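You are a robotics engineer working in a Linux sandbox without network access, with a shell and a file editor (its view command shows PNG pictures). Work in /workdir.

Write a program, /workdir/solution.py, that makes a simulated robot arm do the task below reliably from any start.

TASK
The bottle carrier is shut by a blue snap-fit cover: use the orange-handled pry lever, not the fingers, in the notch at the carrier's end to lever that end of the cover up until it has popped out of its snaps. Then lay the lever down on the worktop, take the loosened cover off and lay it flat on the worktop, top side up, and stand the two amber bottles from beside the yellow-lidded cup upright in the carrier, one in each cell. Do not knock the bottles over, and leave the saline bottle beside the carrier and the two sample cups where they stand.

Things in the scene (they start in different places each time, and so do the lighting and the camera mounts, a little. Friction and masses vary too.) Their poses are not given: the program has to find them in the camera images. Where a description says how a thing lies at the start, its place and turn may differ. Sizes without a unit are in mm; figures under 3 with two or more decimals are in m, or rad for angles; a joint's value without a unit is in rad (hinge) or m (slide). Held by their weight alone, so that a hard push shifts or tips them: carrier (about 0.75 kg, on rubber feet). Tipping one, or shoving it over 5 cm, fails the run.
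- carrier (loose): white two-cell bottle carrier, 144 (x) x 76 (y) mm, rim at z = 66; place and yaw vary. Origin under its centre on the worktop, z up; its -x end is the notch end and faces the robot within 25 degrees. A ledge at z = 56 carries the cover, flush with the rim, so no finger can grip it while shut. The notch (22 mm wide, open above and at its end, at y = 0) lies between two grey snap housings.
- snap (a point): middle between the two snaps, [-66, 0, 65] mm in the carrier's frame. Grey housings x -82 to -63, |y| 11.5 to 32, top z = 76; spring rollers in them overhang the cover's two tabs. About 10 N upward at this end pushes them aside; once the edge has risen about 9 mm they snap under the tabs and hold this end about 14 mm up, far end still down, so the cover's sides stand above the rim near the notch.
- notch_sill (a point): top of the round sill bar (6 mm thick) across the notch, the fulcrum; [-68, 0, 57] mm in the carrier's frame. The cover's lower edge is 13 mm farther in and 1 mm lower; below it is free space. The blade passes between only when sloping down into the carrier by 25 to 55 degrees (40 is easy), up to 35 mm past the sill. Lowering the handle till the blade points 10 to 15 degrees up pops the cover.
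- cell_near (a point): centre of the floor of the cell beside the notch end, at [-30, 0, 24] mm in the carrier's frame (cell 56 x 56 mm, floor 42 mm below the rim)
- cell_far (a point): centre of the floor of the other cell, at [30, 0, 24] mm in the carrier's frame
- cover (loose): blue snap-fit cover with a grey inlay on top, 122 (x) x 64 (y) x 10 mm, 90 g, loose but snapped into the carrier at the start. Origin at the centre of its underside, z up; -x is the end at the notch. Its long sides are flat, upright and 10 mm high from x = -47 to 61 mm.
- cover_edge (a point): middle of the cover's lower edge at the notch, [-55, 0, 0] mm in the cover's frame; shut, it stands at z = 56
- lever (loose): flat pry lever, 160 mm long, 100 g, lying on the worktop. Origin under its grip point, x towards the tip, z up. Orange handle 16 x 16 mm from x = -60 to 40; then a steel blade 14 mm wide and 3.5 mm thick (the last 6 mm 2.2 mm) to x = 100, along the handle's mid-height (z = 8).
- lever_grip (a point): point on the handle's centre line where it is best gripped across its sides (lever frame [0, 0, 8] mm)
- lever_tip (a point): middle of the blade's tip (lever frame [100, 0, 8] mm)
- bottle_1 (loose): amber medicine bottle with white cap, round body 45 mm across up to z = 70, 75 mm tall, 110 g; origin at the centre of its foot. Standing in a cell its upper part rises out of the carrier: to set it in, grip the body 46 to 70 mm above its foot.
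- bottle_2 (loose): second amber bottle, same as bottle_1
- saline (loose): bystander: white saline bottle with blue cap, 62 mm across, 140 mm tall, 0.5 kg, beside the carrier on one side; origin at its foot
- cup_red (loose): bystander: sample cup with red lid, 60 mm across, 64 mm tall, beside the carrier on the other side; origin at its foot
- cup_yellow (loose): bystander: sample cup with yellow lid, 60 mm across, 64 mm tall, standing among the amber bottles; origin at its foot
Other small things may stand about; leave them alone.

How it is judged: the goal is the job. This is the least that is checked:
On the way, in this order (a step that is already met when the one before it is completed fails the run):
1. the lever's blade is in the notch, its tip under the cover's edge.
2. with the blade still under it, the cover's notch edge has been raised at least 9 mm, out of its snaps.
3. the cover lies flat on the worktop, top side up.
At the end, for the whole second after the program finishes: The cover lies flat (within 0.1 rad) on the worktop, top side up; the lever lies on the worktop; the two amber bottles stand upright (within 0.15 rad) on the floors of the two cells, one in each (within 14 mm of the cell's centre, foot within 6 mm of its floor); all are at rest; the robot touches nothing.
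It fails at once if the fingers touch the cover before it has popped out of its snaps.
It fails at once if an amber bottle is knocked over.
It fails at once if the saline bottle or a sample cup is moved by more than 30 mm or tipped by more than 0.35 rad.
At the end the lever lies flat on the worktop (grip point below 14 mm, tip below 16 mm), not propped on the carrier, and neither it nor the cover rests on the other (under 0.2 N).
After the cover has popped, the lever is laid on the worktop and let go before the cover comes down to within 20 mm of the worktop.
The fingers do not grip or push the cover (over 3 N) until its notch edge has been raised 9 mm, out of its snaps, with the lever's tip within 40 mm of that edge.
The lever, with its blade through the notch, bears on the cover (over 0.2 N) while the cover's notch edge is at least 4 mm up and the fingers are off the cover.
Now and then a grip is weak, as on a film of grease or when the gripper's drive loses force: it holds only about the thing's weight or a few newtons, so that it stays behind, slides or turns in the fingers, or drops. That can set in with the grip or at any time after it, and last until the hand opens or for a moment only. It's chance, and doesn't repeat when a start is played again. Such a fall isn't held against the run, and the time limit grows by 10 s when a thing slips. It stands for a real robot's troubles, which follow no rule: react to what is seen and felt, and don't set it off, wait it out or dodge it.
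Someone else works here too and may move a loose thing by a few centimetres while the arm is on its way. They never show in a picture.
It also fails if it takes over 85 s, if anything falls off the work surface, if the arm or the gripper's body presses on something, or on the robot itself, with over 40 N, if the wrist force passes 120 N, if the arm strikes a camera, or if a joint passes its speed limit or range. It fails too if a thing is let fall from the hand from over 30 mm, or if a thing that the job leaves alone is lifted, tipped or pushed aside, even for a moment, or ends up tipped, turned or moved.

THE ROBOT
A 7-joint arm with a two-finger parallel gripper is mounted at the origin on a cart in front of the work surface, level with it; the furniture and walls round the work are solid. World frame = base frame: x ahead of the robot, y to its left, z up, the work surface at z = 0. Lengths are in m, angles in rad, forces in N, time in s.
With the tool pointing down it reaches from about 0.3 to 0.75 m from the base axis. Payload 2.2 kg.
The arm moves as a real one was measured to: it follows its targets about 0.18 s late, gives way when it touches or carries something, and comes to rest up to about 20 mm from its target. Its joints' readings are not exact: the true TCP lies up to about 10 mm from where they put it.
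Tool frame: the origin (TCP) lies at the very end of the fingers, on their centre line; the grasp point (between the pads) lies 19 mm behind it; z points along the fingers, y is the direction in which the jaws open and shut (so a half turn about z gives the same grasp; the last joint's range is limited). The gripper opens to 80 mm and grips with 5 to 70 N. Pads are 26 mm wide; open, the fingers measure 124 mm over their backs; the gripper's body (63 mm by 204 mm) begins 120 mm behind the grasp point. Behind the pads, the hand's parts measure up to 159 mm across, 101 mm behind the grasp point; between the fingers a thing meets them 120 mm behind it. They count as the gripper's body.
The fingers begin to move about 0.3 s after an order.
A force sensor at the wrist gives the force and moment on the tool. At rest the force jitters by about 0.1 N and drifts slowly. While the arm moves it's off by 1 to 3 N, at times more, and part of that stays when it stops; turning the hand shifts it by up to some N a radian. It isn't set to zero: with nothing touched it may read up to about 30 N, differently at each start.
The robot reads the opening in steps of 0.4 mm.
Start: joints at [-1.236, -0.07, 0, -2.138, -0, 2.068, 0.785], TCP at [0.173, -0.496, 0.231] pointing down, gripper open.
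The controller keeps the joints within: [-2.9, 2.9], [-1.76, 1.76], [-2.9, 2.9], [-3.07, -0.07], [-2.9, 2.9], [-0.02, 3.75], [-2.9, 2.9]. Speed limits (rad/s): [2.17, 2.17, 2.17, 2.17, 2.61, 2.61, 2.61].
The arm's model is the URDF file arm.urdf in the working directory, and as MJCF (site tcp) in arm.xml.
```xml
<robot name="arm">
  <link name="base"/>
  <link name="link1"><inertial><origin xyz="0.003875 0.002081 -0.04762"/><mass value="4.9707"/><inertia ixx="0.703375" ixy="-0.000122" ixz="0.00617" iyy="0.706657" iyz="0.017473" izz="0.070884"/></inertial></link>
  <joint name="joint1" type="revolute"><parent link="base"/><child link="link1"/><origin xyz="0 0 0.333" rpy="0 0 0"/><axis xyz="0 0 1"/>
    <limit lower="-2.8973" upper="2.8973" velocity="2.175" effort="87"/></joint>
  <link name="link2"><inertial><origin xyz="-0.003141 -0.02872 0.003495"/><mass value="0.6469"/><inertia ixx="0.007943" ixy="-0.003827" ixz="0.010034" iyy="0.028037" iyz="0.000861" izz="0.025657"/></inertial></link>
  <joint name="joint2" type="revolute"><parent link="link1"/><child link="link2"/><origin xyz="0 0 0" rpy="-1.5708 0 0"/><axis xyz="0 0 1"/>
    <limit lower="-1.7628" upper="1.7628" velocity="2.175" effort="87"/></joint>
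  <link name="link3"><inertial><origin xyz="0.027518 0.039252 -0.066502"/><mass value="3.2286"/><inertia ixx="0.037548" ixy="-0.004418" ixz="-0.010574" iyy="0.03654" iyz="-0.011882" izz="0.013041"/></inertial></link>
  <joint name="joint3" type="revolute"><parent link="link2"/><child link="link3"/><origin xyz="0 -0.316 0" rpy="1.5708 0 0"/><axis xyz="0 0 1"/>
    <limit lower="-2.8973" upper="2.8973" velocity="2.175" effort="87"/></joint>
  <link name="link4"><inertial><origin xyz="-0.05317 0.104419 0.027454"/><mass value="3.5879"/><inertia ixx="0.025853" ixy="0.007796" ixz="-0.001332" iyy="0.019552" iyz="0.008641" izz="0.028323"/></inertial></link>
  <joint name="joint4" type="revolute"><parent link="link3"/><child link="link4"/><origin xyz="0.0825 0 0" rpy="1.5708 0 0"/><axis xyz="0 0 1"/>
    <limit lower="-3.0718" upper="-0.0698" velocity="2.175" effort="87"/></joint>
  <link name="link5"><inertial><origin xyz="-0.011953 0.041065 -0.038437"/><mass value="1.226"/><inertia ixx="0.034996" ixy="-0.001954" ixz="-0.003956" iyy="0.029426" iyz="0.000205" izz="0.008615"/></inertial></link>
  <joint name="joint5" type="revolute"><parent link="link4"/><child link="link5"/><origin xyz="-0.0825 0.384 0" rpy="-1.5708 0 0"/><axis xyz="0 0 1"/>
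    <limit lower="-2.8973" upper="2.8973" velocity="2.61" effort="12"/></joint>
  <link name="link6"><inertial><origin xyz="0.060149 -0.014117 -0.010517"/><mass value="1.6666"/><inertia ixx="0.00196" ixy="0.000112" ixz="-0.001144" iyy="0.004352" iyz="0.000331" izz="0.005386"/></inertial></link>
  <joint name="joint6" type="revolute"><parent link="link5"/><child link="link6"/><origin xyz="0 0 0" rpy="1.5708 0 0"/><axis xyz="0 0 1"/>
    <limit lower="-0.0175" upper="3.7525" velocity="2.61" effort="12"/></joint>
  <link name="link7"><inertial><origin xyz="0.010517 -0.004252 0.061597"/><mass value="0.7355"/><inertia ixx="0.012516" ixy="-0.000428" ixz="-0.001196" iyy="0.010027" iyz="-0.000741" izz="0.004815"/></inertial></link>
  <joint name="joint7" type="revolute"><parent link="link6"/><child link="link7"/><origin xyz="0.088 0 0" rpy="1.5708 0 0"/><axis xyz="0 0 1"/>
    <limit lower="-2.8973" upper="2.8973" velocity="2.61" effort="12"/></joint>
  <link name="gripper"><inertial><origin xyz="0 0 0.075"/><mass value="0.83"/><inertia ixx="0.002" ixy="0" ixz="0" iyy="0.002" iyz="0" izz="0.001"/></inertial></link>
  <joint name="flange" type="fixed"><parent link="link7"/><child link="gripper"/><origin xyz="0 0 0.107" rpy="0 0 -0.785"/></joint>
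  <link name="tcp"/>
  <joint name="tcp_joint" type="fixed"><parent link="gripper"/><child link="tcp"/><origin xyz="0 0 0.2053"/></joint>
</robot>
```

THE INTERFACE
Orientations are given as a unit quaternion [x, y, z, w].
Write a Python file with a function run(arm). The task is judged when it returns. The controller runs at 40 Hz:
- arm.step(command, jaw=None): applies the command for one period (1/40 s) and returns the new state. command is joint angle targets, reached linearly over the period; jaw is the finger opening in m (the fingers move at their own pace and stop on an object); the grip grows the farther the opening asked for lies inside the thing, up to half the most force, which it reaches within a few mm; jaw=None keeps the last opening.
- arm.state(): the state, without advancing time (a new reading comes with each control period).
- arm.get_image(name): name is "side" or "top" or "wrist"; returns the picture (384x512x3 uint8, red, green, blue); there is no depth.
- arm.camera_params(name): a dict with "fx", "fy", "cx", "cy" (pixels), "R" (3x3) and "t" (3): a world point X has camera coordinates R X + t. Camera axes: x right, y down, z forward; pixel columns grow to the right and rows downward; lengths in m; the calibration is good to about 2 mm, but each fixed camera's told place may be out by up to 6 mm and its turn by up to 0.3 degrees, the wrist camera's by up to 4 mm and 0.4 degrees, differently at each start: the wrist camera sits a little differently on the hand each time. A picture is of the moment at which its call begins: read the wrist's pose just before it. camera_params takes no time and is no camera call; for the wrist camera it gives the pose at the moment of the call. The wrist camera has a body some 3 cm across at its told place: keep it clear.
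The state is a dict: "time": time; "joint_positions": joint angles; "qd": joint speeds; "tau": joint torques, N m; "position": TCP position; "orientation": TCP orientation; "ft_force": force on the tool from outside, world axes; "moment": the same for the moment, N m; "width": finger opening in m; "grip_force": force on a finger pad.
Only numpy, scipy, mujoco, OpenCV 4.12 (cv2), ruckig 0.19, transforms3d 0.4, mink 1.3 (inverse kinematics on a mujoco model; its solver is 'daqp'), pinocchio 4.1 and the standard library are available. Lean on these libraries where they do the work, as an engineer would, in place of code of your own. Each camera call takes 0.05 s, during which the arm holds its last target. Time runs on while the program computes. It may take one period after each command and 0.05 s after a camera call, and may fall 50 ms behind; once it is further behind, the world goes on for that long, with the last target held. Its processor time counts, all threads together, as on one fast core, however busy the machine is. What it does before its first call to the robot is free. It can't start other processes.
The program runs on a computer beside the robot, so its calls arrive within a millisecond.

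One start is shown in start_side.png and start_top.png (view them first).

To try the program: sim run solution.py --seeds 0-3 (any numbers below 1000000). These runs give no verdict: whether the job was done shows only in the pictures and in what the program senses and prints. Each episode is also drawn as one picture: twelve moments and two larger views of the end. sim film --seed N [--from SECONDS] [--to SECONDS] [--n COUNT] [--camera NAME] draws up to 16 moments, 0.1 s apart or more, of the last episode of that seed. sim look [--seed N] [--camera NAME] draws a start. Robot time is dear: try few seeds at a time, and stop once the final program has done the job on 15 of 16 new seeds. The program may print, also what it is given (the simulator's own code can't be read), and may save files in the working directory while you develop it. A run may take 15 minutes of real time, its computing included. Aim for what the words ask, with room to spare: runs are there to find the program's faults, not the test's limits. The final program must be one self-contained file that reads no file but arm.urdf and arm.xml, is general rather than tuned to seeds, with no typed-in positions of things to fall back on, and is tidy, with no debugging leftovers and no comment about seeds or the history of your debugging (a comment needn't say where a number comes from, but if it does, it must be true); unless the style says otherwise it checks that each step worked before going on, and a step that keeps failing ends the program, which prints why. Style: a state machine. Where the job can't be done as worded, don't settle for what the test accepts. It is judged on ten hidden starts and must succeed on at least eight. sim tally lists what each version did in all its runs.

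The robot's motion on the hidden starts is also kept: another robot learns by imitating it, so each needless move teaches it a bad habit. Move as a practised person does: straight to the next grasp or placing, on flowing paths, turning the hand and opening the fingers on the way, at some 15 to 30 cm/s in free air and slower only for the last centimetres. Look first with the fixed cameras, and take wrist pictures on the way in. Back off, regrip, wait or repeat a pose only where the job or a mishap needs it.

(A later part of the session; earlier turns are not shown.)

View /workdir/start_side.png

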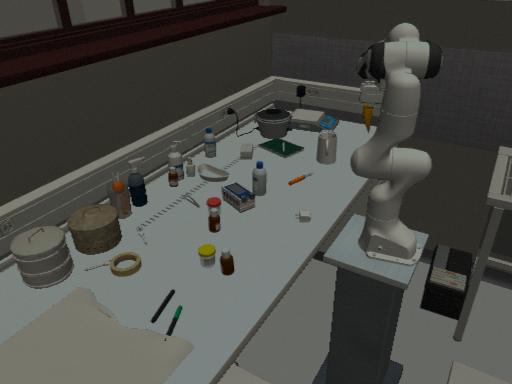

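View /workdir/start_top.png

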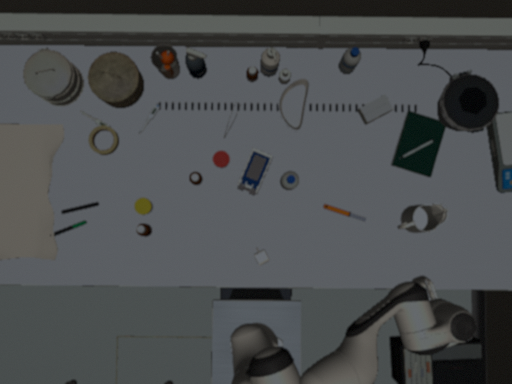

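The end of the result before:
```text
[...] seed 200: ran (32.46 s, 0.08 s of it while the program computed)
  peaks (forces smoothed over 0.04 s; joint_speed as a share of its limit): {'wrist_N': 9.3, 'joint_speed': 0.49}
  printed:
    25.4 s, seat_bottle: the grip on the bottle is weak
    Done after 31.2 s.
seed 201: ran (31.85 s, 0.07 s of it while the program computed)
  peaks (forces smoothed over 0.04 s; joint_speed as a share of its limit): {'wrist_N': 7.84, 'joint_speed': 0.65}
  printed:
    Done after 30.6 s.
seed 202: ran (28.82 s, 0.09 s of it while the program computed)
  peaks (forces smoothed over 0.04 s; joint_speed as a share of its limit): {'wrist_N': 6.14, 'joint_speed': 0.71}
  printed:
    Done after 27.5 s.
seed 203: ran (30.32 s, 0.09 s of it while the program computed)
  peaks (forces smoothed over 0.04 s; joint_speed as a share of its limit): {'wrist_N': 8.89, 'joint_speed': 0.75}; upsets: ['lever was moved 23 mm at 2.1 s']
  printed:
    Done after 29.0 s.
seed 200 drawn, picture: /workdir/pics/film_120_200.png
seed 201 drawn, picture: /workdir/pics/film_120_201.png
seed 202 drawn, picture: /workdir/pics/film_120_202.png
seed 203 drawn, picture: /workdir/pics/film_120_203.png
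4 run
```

```bash
cd /workdir && cat > ends.py <<'E'
import sys,glob,cv2,numpy as np,os
ims=[]
for s in sys.argv[1:]:
    f=max(glob.glob(f'pics/film_*_{s}.png'),key=os.path.getmtime); im=cv2.imread(f)
    a=im[675:]; b=cv2.resize(im[450+55:450+190,900+70:900+220],(500,450),interpolation=cv2.INTER_CUBIC)
    x=np.hstack([a[:,:600],a[:,700:1100],b]); cv2.putText(x,s,(100,25),0,.9,(0,0,255),2); ims.append(x)
cv2.imwrite('pics/ends.png',np.vstack(ims))
E
python ends.py 200 201 202 203
```

View /workdir/pics/ends.png

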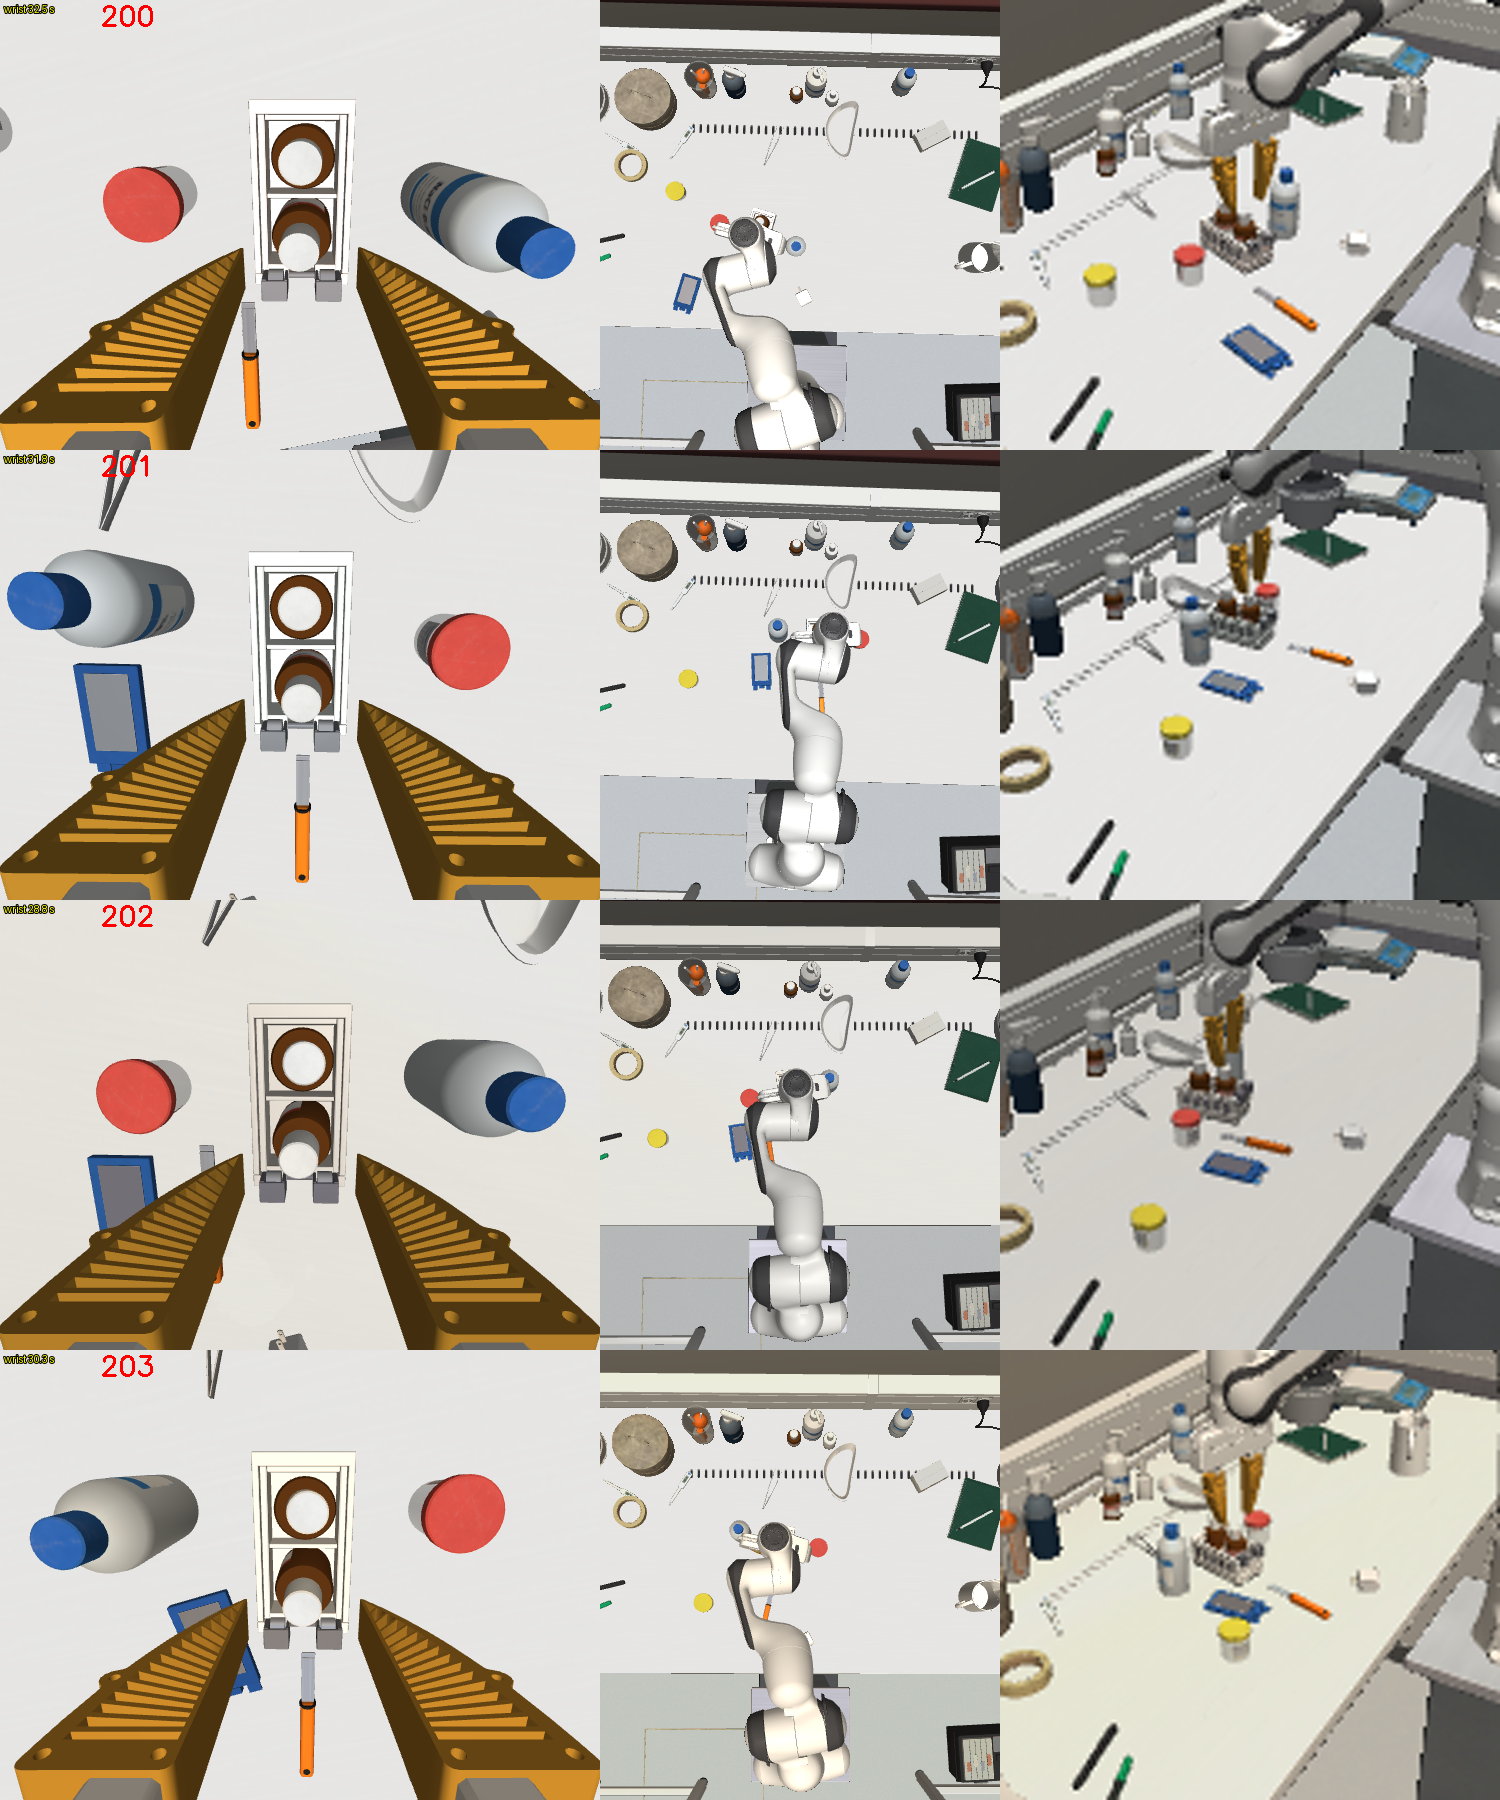

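```bash
cd /workdir && sim run solution.py --seeds 204-207 | grep -v drawn; python ends.py 204 205 206 207; sim tally | tail -2
```

View /workdir/pics/ends.png

```text
seed 204: ran (29.32 s, 0.1 s of it while the program computed)
  peaks (forces smoothed over 0.04 s; joint_speed as a share of its limit): {'wrist_N': 8.3, 'joint_speed': 0.63}
  printed:
    Done after 28.0 s.
seed 205: ran (33.25 s, 0.1 s of it while the program computed)
  peaks (forces smoothed over 0.04 s; joint_speed as a share of its limit): {'wrist_N': 5.98, 'joint_speed': 0.76}; upsets: ['lever was moved 21 mm at 1.5 s']
  printed:
    Done after 31.9 s.
seed 206: ran (30.77 s, 0.1 s of it while the program computed)
  peaks (forces smoothed over 0.04 s; joint_speed as a share of its limit): {'wrist_N': 11.07, 'joint_speed': 0.53}; upsets: ['lever was moved 22 mm at 1.7 s']
  printed:
    Done after 29.5 s.
seed 207: ran (30.83 s, 0.08 s of it while the program computed)
  peaks (forces smoothed over 0.04 s; joint_speed as a share of its limit): {'wrist_N': 10.2, 'joint_speed': 0.77}; upsets: ['lever was moved 16 mm at 1.1 s']
  printed:
    Done after 29.5 s.
4 run
version 17, dev.py: 2 runs, on seeds 110-111; peak wrist force 9 N, highest fall 1 mm, largest shift of a thing to be left alone 0 mm
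version 18, solution.py as it stands: 8 runs, on seeds 200-207; peak wrist force 11 N, highest fall 1 mm, largest shift of a thing to be left alone 0 mm
```

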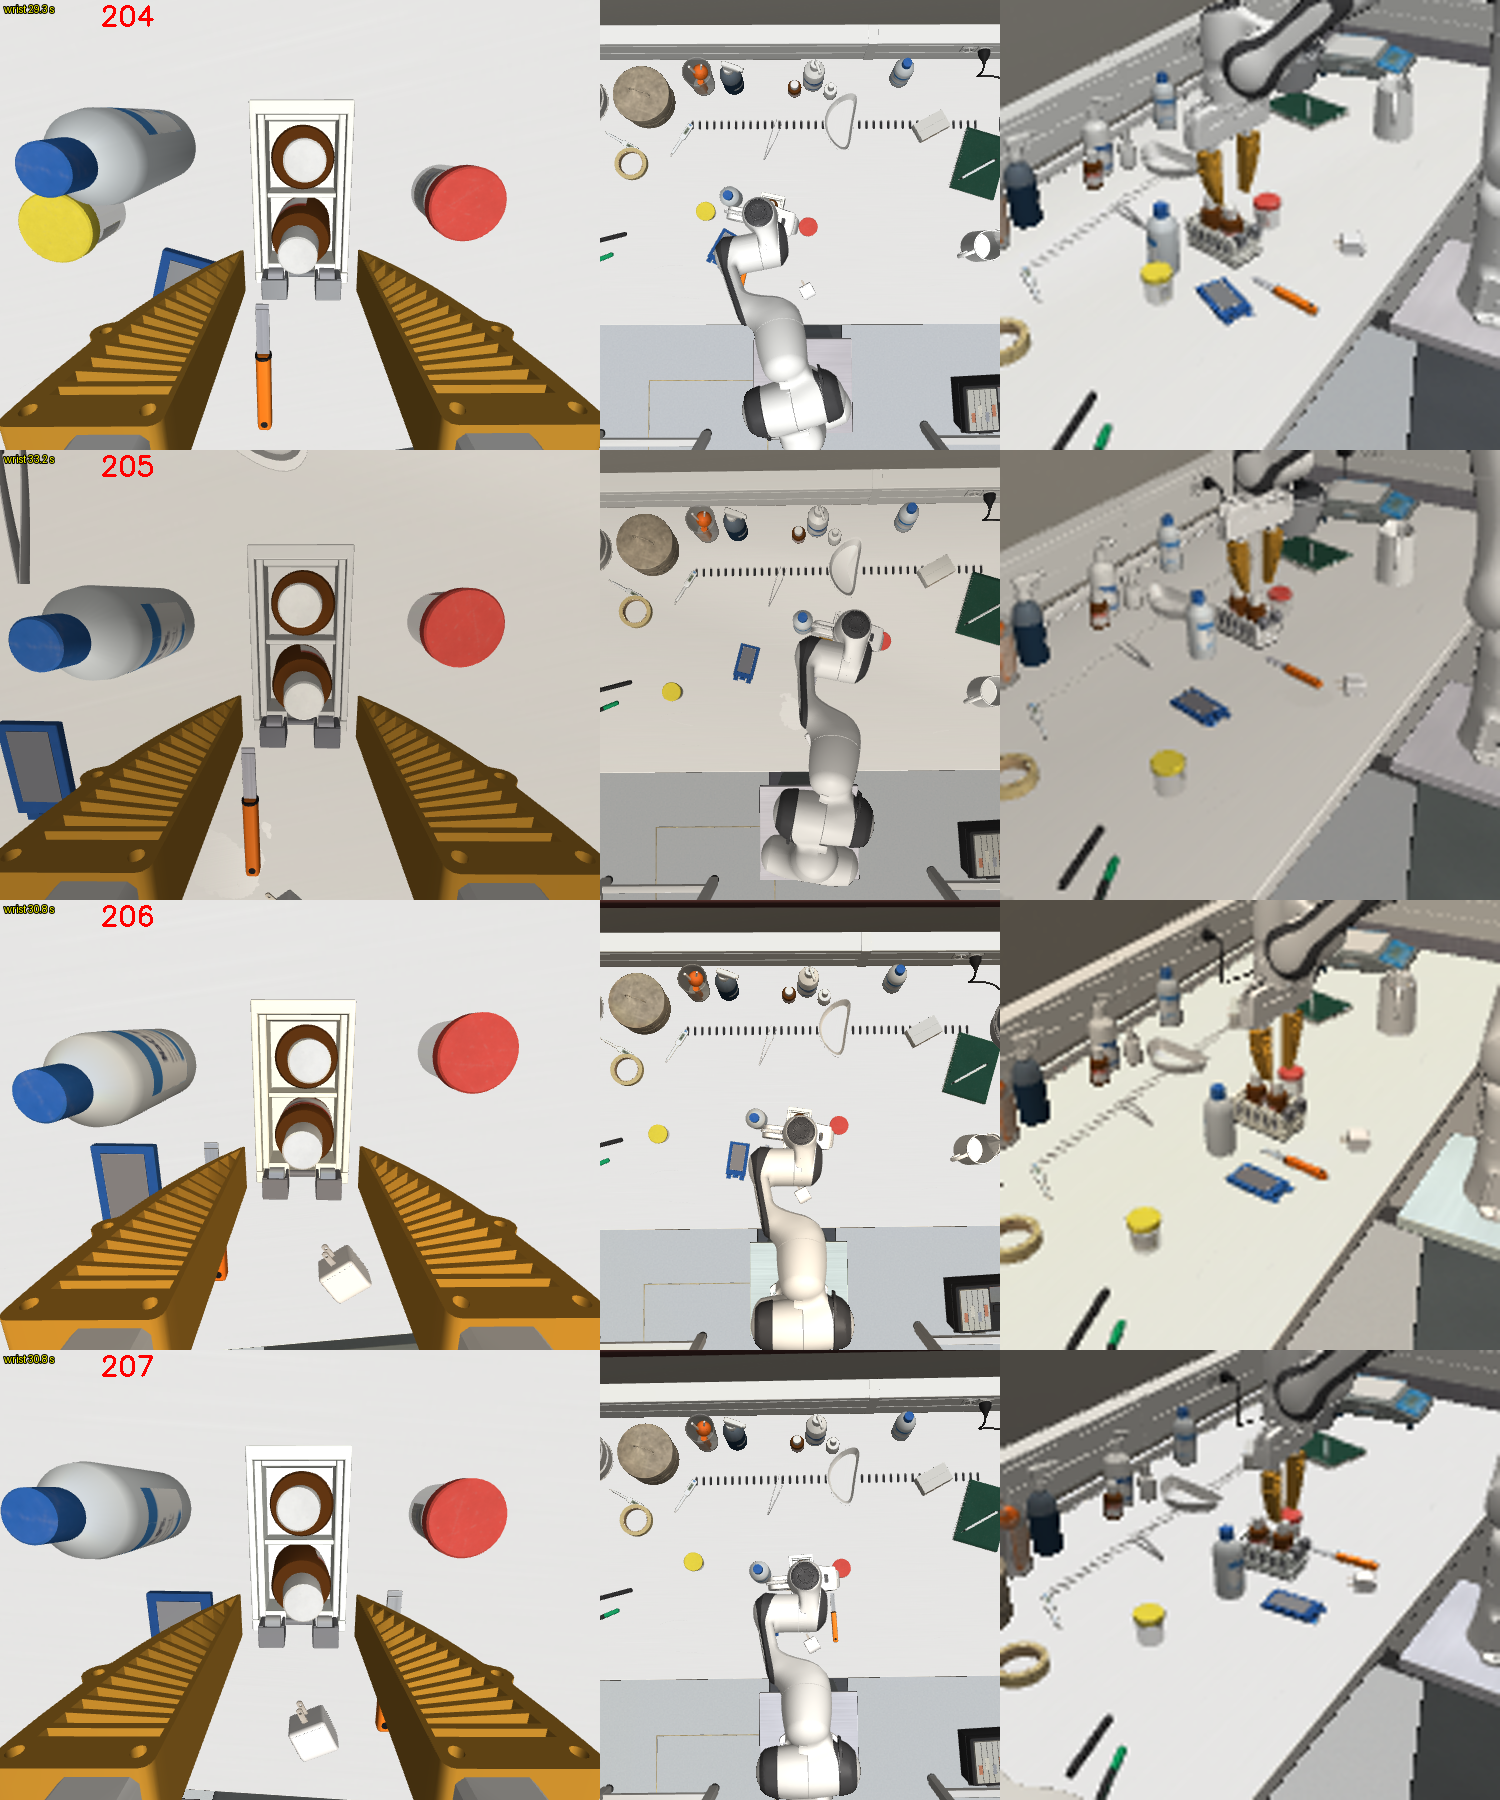

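```bash
cd /workdir && sim run solution.py --seeds 208-211 | grep -v drawn; python ends.py 208 209 210 211; sim tally | tail -1
```

View /workdir/pics/ends.png

```text
seed 208: ran (30.96 s, 0.11 s of it while the program computed)
  peaks (forces smoothed over 0.04 s; joint_speed as a share of its limit): {'wrist_N': 10.09, 'joint_speed': 0.49}
  printed:
    Done after 29.7 s.
seed 209: ran (31.25 s, 0.1 s of it while the program computed)
  peaks (forces smoothed over 0.04 s; joint_speed as a share of its limit): {'wrist_N': 7.06, 'joint_speed': 0.75}
  printed:
    Done after 29.9 s.
seed 210: ran (32.63 s, 0.11 s of it while the program computed)
  peaks (forces smoothed over 0.04 s; joint_speed as a share of its limit): {'wrist_N': 8.95, 'joint_speed': 0.61}; upsets: ['lever was moved 23 mm at 1.7 s']
  printed:
    12.9 s, lay_cover: the grip on the cover is weak
    Done after 31.3 s.
seed 211: ran (36.94 s, 0.17 s of it while the program computed)
  peaks (forces smoothed over 0.04 s; joint_speed as a share of its limit): {'wrist_N': 13.44, 'joint_speed': 0.75}; upsets: ['lever was moved 22 mm at 1.6 s']
  printed:
    4.7 s, insert_blade: the grip on the lever is weak
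    22.8 s, seat_bottle: the grip on the bottle is weak
    32.7 s, seat_bottle: the bottle did not go into its cell
    34.2 s, seat_bottle: cannot see the cell
    34.9 s, find_carrier: cannot find the carrier
    35.1 s, find_carrier: cannot find the carrier
    35.3 s, find_carrier: cannot find the carrier
    35.5 s, find_carrier: cannot find the carrier
    35.6 s, find_carrier: cannot find the carrier
    Stopped: find_carrier keeps failing (cannot find the carrier).
4 run
version 18, solution.py as it stands: 12 runs, on seeds 200-211; peak wrist force 13 N, highest fall 1 mm, largest shift of a thing to be left alone 0 mm
```

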